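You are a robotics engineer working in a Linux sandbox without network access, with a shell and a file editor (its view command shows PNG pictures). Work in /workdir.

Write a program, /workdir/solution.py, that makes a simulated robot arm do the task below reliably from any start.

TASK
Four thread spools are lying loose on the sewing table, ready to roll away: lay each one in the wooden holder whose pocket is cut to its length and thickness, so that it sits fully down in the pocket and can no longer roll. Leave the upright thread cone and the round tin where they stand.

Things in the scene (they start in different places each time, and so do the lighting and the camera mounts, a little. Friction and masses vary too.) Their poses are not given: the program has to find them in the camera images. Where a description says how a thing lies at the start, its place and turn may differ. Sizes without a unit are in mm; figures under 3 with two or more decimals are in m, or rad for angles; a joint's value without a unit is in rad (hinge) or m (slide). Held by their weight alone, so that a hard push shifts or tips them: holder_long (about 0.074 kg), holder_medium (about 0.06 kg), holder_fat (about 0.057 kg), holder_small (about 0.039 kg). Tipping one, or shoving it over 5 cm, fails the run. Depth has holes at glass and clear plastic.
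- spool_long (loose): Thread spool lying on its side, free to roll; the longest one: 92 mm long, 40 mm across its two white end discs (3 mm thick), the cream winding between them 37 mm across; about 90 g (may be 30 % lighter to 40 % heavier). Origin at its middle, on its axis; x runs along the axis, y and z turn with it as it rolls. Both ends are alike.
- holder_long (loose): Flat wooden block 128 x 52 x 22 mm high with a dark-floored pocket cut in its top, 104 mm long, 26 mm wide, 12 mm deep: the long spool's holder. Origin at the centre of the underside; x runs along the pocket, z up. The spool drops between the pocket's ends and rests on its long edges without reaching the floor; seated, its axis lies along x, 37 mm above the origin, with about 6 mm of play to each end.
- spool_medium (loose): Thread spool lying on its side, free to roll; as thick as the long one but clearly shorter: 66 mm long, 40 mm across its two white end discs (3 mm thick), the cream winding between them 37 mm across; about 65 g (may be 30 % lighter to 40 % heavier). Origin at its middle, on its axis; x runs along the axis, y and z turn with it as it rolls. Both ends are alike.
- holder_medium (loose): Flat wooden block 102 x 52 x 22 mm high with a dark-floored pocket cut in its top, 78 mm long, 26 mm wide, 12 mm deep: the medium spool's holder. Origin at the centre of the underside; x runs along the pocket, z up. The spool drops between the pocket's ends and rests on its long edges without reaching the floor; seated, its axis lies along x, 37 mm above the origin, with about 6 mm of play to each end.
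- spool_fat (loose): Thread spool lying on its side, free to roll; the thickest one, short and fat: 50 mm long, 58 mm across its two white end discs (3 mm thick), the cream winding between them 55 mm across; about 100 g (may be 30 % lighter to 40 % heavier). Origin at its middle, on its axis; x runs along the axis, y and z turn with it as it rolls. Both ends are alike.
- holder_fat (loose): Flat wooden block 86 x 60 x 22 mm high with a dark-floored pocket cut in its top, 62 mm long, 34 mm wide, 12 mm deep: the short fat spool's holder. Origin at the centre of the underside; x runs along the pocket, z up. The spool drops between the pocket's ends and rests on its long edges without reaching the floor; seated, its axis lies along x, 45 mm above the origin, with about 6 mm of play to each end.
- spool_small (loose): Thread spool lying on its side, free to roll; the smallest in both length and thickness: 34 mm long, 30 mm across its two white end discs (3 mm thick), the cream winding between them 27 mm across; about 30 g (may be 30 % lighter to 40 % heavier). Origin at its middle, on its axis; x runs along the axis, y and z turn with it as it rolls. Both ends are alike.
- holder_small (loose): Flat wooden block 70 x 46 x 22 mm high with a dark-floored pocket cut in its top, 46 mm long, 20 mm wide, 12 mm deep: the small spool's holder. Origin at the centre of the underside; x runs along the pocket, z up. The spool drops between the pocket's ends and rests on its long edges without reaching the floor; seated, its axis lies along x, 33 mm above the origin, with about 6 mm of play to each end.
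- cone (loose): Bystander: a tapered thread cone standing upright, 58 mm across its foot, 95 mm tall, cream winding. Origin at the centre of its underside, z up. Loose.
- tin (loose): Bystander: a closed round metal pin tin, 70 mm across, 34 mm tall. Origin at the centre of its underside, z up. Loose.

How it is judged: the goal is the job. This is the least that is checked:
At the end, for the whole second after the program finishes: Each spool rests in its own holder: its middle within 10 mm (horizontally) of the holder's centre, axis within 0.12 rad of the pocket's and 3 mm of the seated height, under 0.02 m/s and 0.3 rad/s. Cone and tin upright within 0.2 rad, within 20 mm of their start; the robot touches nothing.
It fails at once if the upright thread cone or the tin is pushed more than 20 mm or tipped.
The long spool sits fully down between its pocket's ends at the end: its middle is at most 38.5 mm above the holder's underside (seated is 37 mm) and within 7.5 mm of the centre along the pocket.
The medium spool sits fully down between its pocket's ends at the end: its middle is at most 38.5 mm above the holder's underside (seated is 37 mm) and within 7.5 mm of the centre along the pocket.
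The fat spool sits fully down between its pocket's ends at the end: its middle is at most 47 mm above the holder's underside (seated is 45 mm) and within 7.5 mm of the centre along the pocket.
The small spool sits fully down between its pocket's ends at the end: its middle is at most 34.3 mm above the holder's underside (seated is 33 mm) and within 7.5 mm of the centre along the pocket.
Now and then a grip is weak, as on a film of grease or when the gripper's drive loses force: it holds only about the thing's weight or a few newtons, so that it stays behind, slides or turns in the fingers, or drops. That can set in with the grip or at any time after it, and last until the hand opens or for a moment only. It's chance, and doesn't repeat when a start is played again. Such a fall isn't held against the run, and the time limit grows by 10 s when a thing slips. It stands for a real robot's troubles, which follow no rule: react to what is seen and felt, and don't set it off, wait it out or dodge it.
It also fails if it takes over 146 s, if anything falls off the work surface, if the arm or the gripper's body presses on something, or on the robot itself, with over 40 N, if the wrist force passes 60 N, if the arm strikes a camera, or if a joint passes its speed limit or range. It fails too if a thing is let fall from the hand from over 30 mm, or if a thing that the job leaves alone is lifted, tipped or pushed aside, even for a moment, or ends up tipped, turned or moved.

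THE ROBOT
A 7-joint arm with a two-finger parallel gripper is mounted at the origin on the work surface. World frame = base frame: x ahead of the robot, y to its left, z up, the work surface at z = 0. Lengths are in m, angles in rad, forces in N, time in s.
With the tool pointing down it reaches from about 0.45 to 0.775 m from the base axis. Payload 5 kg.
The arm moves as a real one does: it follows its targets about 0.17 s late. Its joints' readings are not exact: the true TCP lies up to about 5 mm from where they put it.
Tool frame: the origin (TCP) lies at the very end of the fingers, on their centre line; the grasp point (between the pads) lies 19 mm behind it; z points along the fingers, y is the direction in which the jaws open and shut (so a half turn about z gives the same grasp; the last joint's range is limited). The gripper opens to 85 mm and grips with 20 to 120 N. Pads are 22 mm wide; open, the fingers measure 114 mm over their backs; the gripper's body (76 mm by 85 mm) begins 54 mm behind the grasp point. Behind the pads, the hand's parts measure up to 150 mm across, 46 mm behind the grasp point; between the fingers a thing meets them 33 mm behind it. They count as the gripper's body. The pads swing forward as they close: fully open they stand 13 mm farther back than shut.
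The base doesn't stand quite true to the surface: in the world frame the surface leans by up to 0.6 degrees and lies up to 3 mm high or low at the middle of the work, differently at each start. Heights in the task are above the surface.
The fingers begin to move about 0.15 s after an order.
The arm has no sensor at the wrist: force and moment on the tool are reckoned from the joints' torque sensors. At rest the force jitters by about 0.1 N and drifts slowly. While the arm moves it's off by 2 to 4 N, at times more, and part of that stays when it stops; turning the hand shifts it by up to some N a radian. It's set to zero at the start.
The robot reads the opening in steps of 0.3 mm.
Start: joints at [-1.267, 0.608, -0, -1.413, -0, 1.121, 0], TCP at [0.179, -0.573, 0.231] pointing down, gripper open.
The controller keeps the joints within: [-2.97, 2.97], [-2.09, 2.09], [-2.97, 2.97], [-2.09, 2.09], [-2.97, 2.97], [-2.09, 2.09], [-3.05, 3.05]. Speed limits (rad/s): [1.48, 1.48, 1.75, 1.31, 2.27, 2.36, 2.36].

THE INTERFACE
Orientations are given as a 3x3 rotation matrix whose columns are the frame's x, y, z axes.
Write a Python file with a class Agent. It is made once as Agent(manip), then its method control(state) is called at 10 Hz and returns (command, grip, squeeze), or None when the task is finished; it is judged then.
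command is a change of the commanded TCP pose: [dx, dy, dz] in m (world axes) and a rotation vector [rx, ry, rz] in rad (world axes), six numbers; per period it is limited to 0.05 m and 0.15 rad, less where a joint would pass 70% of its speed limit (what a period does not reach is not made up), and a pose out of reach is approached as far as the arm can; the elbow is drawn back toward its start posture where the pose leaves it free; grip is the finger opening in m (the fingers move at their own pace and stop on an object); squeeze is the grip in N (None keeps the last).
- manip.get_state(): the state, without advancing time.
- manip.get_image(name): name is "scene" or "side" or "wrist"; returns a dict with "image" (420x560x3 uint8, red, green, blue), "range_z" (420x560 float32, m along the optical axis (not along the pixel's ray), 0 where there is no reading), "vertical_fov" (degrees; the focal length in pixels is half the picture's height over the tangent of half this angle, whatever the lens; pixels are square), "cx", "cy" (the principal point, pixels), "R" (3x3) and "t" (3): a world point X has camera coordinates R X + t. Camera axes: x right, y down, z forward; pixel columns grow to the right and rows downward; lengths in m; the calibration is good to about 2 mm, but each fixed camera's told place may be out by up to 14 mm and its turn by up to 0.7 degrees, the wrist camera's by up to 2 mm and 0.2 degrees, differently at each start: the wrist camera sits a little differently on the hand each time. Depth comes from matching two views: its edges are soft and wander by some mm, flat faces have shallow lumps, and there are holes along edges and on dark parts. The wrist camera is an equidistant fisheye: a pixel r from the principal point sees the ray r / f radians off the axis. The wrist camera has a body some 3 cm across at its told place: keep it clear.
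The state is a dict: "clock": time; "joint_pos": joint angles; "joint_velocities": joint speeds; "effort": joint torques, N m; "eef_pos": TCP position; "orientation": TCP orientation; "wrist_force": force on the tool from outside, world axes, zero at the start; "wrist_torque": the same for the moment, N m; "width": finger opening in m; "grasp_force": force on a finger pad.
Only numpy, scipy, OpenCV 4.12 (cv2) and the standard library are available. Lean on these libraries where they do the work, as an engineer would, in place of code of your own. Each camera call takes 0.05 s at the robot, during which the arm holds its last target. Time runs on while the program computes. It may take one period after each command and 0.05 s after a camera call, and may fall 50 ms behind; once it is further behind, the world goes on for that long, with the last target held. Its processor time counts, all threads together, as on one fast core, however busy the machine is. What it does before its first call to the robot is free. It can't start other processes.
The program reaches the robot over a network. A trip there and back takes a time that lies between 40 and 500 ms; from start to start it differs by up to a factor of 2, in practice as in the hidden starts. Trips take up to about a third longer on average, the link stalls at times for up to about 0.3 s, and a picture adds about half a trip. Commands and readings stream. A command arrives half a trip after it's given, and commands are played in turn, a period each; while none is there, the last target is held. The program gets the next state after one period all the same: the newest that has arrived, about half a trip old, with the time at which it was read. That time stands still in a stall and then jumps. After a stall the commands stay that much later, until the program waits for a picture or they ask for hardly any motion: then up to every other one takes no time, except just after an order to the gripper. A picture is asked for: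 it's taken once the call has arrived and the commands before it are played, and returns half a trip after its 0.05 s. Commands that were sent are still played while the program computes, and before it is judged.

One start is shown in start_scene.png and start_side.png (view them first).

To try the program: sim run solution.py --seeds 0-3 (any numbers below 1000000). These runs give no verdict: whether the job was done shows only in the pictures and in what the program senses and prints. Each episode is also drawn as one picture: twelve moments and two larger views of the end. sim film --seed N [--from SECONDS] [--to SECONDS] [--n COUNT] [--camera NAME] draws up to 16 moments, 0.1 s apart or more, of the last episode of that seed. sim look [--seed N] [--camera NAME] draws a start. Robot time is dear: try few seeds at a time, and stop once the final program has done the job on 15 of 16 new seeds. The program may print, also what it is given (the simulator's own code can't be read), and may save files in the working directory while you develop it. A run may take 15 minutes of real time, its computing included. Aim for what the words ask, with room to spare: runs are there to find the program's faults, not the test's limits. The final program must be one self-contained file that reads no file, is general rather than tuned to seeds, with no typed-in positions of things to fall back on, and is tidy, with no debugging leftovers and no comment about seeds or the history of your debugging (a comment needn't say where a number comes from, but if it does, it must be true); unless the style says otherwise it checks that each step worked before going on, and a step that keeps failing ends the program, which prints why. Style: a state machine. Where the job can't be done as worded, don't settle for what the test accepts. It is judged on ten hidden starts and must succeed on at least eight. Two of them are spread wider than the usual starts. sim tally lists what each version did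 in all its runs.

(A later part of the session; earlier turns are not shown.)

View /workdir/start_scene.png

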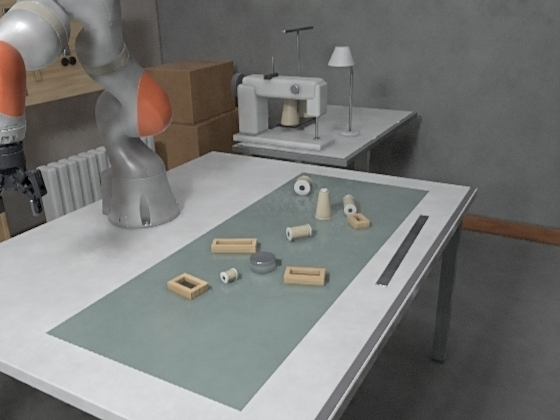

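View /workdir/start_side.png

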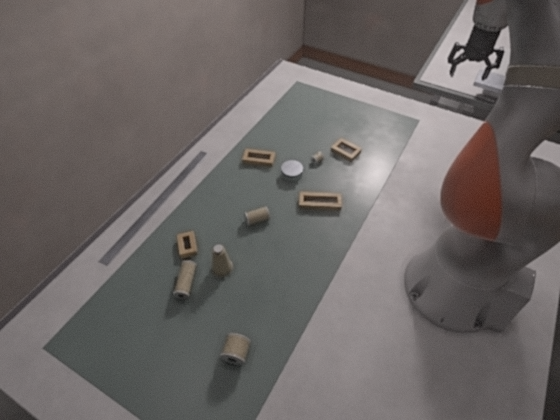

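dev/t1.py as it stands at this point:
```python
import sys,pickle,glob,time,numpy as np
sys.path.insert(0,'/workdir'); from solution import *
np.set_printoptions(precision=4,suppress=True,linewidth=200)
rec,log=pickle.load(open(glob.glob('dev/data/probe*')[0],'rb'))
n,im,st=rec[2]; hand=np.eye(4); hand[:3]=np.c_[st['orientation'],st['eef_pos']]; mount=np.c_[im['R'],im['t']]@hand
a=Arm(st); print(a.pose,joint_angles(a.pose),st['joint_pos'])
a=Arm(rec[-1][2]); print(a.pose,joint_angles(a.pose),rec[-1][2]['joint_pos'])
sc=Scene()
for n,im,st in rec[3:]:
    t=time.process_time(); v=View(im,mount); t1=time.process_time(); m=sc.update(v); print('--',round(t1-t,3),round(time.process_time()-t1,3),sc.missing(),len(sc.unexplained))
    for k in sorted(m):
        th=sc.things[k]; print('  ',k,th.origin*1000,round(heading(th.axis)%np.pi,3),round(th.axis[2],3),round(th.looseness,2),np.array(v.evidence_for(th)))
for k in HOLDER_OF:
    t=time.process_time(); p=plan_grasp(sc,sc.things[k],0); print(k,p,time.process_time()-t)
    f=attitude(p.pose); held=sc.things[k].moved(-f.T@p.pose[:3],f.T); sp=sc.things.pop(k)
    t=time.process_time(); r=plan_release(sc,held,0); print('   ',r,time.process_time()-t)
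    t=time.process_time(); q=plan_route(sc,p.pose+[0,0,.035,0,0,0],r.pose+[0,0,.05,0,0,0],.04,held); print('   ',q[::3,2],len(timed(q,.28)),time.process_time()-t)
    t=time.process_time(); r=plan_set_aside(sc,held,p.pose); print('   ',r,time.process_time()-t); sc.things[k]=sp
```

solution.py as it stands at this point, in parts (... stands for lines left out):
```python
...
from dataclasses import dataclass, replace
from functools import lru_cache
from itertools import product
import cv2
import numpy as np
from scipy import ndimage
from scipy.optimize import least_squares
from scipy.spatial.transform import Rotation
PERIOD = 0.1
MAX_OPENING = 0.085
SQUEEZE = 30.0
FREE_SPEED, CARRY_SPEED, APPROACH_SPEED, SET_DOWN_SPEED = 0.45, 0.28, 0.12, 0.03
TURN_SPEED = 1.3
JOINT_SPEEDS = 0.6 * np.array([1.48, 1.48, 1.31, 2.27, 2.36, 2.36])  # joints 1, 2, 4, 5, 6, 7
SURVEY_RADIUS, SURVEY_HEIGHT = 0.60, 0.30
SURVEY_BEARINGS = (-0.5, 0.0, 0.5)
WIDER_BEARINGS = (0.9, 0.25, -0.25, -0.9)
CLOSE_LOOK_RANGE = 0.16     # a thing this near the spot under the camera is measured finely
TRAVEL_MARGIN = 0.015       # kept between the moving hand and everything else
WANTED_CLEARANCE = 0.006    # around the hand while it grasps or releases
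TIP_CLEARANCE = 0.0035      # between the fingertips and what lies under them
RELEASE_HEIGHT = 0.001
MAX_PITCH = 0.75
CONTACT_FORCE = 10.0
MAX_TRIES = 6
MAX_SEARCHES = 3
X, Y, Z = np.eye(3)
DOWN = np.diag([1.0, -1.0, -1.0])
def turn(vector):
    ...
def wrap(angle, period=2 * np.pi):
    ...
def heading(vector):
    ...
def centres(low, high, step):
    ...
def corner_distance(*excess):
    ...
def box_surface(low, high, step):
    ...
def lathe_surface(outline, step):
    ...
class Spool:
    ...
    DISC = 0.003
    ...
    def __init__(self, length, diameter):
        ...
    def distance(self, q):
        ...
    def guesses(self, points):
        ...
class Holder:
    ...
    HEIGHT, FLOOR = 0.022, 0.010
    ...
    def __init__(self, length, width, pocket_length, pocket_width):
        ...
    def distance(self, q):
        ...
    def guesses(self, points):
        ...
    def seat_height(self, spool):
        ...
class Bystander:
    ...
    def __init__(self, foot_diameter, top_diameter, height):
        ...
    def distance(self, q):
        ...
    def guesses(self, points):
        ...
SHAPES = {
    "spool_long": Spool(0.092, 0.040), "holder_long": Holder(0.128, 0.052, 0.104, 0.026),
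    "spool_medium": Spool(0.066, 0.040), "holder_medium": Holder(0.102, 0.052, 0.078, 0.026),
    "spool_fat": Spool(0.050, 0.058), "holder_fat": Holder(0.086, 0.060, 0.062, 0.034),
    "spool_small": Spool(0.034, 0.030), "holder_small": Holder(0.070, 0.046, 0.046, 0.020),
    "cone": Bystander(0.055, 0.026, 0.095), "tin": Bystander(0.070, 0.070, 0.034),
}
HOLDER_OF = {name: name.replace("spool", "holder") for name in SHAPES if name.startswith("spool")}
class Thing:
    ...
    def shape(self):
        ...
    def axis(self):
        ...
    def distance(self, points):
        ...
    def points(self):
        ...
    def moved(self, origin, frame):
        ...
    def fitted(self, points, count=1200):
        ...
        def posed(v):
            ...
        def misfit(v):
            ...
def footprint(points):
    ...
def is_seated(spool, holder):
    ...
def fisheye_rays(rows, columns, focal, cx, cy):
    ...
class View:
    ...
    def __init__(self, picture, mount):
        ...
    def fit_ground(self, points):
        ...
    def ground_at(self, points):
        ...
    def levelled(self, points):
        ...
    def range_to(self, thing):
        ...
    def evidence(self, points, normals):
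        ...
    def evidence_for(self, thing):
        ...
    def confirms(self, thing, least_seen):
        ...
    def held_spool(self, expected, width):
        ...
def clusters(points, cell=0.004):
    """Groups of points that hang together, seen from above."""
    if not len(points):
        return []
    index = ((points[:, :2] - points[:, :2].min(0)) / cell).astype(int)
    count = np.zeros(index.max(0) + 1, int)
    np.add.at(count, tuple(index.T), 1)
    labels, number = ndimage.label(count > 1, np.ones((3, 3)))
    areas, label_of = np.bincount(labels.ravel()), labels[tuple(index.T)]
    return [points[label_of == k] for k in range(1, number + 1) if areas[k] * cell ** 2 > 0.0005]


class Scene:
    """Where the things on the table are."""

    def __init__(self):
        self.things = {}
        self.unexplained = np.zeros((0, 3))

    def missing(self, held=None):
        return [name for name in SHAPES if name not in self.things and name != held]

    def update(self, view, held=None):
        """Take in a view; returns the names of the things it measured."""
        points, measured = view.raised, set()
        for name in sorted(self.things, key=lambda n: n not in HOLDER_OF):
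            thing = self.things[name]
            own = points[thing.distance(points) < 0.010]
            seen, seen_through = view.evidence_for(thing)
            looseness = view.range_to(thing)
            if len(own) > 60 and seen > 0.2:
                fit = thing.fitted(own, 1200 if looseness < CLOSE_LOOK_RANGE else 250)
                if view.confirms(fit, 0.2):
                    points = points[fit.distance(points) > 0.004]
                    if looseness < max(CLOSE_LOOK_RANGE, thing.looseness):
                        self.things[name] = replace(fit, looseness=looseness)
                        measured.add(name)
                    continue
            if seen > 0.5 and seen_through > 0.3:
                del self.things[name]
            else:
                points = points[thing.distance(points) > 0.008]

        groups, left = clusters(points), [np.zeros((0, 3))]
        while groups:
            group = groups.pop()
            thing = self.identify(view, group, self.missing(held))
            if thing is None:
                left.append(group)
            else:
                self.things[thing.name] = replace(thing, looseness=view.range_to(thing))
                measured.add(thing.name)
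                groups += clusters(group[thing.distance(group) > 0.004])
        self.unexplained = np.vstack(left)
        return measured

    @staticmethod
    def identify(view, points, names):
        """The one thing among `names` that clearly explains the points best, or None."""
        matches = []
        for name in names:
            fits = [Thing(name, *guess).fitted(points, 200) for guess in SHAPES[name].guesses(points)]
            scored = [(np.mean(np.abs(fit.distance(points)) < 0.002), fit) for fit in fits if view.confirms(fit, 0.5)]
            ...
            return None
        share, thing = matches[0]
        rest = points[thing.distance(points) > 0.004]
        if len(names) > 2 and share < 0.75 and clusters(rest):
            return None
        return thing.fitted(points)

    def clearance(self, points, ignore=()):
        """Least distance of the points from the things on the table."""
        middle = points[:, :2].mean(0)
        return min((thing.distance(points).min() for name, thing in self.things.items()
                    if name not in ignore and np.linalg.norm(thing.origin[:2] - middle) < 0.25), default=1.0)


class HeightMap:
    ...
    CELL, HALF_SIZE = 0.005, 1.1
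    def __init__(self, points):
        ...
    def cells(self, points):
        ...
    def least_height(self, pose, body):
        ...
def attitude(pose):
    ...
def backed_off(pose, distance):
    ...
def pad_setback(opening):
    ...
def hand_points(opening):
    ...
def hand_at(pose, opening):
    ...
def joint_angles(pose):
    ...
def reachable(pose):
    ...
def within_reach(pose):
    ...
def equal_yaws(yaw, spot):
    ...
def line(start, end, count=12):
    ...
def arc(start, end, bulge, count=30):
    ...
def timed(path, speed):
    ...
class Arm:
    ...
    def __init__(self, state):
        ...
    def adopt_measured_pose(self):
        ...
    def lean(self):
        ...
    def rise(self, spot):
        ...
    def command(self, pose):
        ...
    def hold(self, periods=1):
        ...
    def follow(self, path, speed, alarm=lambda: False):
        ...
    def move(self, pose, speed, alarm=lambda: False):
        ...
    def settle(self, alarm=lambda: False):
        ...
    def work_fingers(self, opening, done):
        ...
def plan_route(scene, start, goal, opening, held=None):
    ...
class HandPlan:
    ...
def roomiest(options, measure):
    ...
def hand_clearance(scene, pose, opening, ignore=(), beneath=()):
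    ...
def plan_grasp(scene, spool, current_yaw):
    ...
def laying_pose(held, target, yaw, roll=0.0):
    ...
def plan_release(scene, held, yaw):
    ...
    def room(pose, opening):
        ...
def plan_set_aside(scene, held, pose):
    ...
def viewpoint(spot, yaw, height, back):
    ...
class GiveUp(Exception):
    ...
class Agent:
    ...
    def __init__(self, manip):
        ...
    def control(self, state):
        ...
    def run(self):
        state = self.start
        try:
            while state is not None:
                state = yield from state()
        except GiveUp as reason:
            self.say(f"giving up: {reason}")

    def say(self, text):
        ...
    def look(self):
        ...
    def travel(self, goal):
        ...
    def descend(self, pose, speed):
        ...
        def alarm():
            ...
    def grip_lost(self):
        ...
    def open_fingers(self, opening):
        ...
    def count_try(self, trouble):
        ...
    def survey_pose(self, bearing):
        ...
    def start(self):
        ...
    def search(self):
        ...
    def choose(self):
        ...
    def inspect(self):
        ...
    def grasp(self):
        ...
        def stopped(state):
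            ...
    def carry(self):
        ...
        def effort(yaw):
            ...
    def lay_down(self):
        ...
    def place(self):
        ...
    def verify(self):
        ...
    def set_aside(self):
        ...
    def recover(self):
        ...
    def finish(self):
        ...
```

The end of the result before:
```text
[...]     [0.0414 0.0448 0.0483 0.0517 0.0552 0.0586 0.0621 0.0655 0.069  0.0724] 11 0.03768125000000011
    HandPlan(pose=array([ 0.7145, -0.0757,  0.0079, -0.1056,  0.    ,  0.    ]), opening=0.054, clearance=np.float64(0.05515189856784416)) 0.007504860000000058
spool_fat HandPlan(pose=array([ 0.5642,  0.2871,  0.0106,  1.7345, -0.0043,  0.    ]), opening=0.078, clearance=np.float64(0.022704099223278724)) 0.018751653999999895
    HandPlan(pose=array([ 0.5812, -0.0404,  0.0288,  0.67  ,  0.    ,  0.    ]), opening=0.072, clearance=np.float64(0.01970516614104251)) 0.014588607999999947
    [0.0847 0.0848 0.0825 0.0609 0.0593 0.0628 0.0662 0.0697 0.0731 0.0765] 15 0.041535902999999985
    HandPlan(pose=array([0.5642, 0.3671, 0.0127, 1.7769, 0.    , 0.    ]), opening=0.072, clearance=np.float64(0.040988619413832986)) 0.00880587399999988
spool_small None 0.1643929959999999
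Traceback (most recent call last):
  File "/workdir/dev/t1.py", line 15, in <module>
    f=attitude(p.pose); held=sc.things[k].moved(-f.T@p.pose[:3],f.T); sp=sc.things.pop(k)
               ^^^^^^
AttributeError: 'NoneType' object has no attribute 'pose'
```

```bash
cd /workdir; python3 - <<'E'
s=open('solution.py').read()
a=s.index("    @staticmethod\n    def identify"); b=s.index("    def clearance(self")
s=s[:a]+'''    def identify(self, view, points, names):
        """The one thing among `names` that clearly explains the points best, or None."""
        if np.linalg.norm(points[:, :2].mean(0) - view.camera[:2]) > IDENTIFY_RANGE:
            return None
        matches = []
        for name in names:
            fits = [Thing(name, *guess).fitted(points, 200) for guess in SHAPES[name].guesses(points)]
            scored = [(np.mean(np.abs(fit.distance(points)) < 0.002), fit)
                      for fit in fits if view.confirms(fit, 0.5) and self.can_rest(fit)]
            if scored:
                matches.append(max(scored, key=lambda match: match[0]))
        matches.sort(key=lambda match: -match[0])
        if not matches or matches[0][0] < 0.4 or (len(matches) > 1 and matches[1][0] > 0.9 * matches[0][0]):
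            return None
        return matches[0][1].fitted(points)

    def can_rest(self, thing):
        """Whether the thing would stand on the table or on a neighbour, and not inside one."""
        points = thing.points()
        gap = self.clearance(points)
        return gap > -0.008 and (points[:, 2].min() < 0.003 or gap < 0.004)

'''+s[b:]
s=s.replace("TRAVEL_MARGIN = 0.015 ","IDENTIFY_RANGE = 0.40       # and this near it can be told from the others\nTRAVEL_MARGIN = 0.015 ")
open('solution.py','w').write(s)
E
OMP_NUM_THREADS=1 OPENBLAS_NUM_THREADS=1 python3 dev/t1.py | grep -E "^--|small"
cat > dev/wrap.py <<'E'


import pickle, os, time
np.set_printoptions(precision=4, suppress=True, linewidth=200)
Base = Agent
class Tap:
    def __init__(s, m, a): s.m, s.a = m, a
    def get_image(s, n):
        im = s.m.get_image(n); s.a.pics.append((s.a.arm.state['clock'], s.a.cur, im, s.a.held, dict(s.a.scene.things), s.a.name)); return im
class Agent(Base):
    def __init__(s, m):
        s.pics=[]; s.log=[]; s.cur=''; s.tag='%d_%d'%(time.time()%1e5*100,os.getpid()); s.trail=[]
        Base.__init__(s, Tap(m, s))
    def control(s, st):
        c = Base.control(s, st)
        s.log.append((st, s.cur, s.arm.position.copy(), s.arm.opening))
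        if c is None or (st['clock']>144 and len(s.log)%10==0):
            pickle.dump((s.pics, s.log, s.mount), open('/workdir/dev/data/run_%s.pkl'%s.tag,'wb'))
        if c is None: print('tag', s.tag, ' '.join(s.trail))
        return c
    def run(s):
        state = s.start
        try:
            while state is not None:
                s.cur = state.__name__
                if s.cur!='choose': s.trail.append('%s@%.1f'%(s.cur[:3], s.arm.state['clock']))
                if s.cur in ('grasp','place') and (s.plan.clearance<0.006 or abs(s.plan.pose[4:]).max()>.06): s.say('%s %s %s'%(s.cur,s.name,s.plan))
                if s.cur=='place': s.say('   held %s %s w %.4f F %.0f'%(s.held.origin*1000, s.held.axis, s.arm.state['width'], s.arm.state['grasp_force']))
                was=s.cur
                state = yield from state()
                if was=='verify' and s.name in s.scene.things and HOLDER_OF[s.name] in s.scene.things:
                    sp,h=s.scene.things[s.name],s.scene.things[HOLDER_OF[s.name]]
                    s.say('   seat %s %s'%(((sp.origin-h.origin)@h.frame-Z*h.shape.seat_height(sp.shape))*1000, sp.axis@h.frame))
        except GiveUp as reason:
            s.say(f"giving up: {reason}")
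E
cat > dev/go.sh <<'E'
cd /workdir; cat solution.py dev/wrap.py $2 > dev/logged.py; sim run dev/logged.py --seeds $1
E
bash dev/go.sh 0-1
```

```text
-- 0.087 0.222 ['holder_medium', 'spool_fat', 'spool_small', 'holder_small', 'cone'] 3416
-- 0.03 0.115 ['spool_small'] 276
   holder_small [455.7374  97.8972  -0.7739] 0.222 0.0 0.24 [0.7257 0.0239]
-- 0.018 0.097 [] 0
   spool_small [388.9744 390.5088  14.2552] 0.778 -0.004 0.21 [1.     0.0732]
-- 0.016 0.045 [] 0
-- 0.027 0.067 [] 0
   holder_small [455.2125  95.8252  -0.7324] 0.224 0.0 0.22 [0.9201 0.0113]
-- 0.016 0.062 [] 0
-- 0.019 0.063 [] 0
-- 0.02 0.037 [] 0
-- 0.017 0.04 [] 0
spool_small HandPlan(pose=array([0.389 , 0.3905, 0.0062, 0.7779, 0.004 , 0.    ]), opening=0.05, clearance=np.float64(0.016201058380312723)) 0.007572909999999933
seed 0: ran (55.76 s, 0.82 s of it while the program computed)
  peaks (forces smoothed over 0.04 s; joint_speed as a share of its limit): {'wrist_N': 3.5, 'joint_speed': 0.59}
  printed:
    [  14.3 s]    held [ -0.1664  -0.9992 -16.6484] [ 1.     -0.0016  0.0006] w 0.0541 F 32
    [  18.3 s] spool_fat: not seated after release
    [  18.3 s]    seat [ 0.285   0.1202 -0.9699] [-1.     -0.001   0.0017]
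    [  26.0 s]    held [  0.2443  -1.0922 -12.6783] [ 1.     -0.0018  0.0003] w 0.0361 F 31
    [  30.6 s] spool_medium: seated
    [  30.6 s]    seat [ 4.1757 -0.0991 -0.769 ] [1.     0.0026 0.0026]
    [  37.0 s]    held [  0.4233  -1.0978 -12.7411] [1.     0.0024 0.0012] w 0.0361 F 31
    [  41.0 s] spool_long: seated
    [  41.0 s]    seat [ 4.1461 -0.0829 -0.7634] [1.     0.0029 0.0026]
    [  49.5 s]    held [ 0.627  -1.1226 -7.7923] [-0.9999 -0.0117 -0.0025] w 0.0258 F 31
    [  53.6 s] spool_small: seated
    [  53.6 s]    seat [-0.1675 -0.2532 -0.6142] [-1.     -0.004  -0.0044]
    [  54.4 s] all four spools are seated
    tag 1859114_4850 sta@0.0 ins@5.4 gra@7.4 car@11.0 pla@14.3 ver@17.3 ins@18.3 gra@20.0 car@23.5 pla@26.0 ver@29.4 ins@30.6 gra@32.0 car@35.7 pla@37.0 ver@40.0 ins@41.0 ins@42.5 gra@44.2 car@47.5 pla@49.5 ver@52.6 fin@53.6
seed 1: ran (55.39 s, 1.2 s of it while the program computed)
  peaks (forces smoothed over 0.04 s; joint_speed as a share of its limit): {'wrist_N': 4.95, 'joint_speed': 0.58}
  printed:
    [  12.6 s]    held [-0.2441 -3.0495 -8.1517] [-1.      0.0066 -0.0007] w 0.0258 F 31
    [  16.6 s] spool_small: seated
    [  16.6 s]    seat [ 0.3892  0.027  -0.4227] [-0.9999 -0.0092 -0.0078]
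    [  23.8 s]    held [ -0.1599  -2.9828 -17.3448] [ 1.      0.0002 -0.0004] w 0.0541 F 32
    [  27.8 s] spool_fat: seated
    [  27.8 s]    seat [ 0.6601 -0.7646 -0.8188] [1.     0.0064 0.0045]
    [  37.2 s]    held [ -0.0326  -2.986  -13.013 ] [-1.     -0.0025 -0.0027] w 0.0361 F 31
    [  41.2 s] spool_long: seated
    [  41.2 s]    seat [-2.4009 -0.2293 -0.6565] [ 1.      0.0061 -0.0018]
    [  49.1 s]    held [  0.0671  -3.0305 -13.1101] [-1.      0.0025 -0.0001] w 0.0361 F 31
    [  53.1 s] spool_medium: seated
    [  53.1 s]    seat [-2.4232 -0.219  -0.7409] [ 1.      0.003  -0.0021]
    [  54.0 s] all four spools are seated
    tag 1859122_4851 sta@0.0 ins@5.4 gra@7.0 car@10.5 pla@12.6 ver@15.6 ins@16.6 gra@18.5 car@22.2 pla@23.8 ver@26.8 ins@27.8 gra@30.4 car@33.9 pla@37.2 ver@40.2 ins@41.2 gra@43.5 car@47.1 pla@49.1 ver@52.1 fin@53.1
seed 0 drawn, picture: /workdir/pics/film_5_0.png
seed 1 drawn, picture: /workdir/pics/film_5_1.png
2 run
```

View /workdir/pics/film_5_0.png

```bash
cd /workdir; cat > dev/show.py <<'E'
import sys,pickle,numpy as np,cv2
sys.path.insert(0,'/workdir'); from solution import *
import solution
np.set_printoptions(precision=4,suppress=True,linewidth=200)
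class U(pickle.Unpickler):
    def find_class(s,m,n): return Thing if n=='Thing' else super().find_class(m,n)
def load(tag): return U(open(f'/workdir/dev/data/run_{tag}.pkl','rb')).load()
if __name__=='__main__':
    pics,log,mount=load(sys.argv[1]); t0,t1=map(float,sys.argv[2:4]); T=[]
    for t,cur,im,held,things,name in pics:
        if t0<=t<=t1:
            a=np.ascontiguousarray(im['image'][...,::-1]); cv2.putText(a,f'{t:.1f} {cur} {name}',(5,20),0,.7,(0,255,255),2); T.append(a)
    while len(T)%3: T.append(T[0]*0)
    cv2.imwrite('/workdir/dev/a.png',np.vstack([np.hstack(T[i:i+3]) for i in range(0,len(T),3)]))
    if len(sys.argv)>4:
        for st,cur,p,o in log:
            if t0<=st['clock']<=t1: print('%.2f'%st['clock'],cur,p,st['eef_pos'],np.round(st['wrist_force'],1),'%.4f %.4f %.1f'%(o,st['width'],st['grasp_force']))
E
python3 dev/show.py 1859114_4850 7 42;
```

View /workdir/dev/a.png

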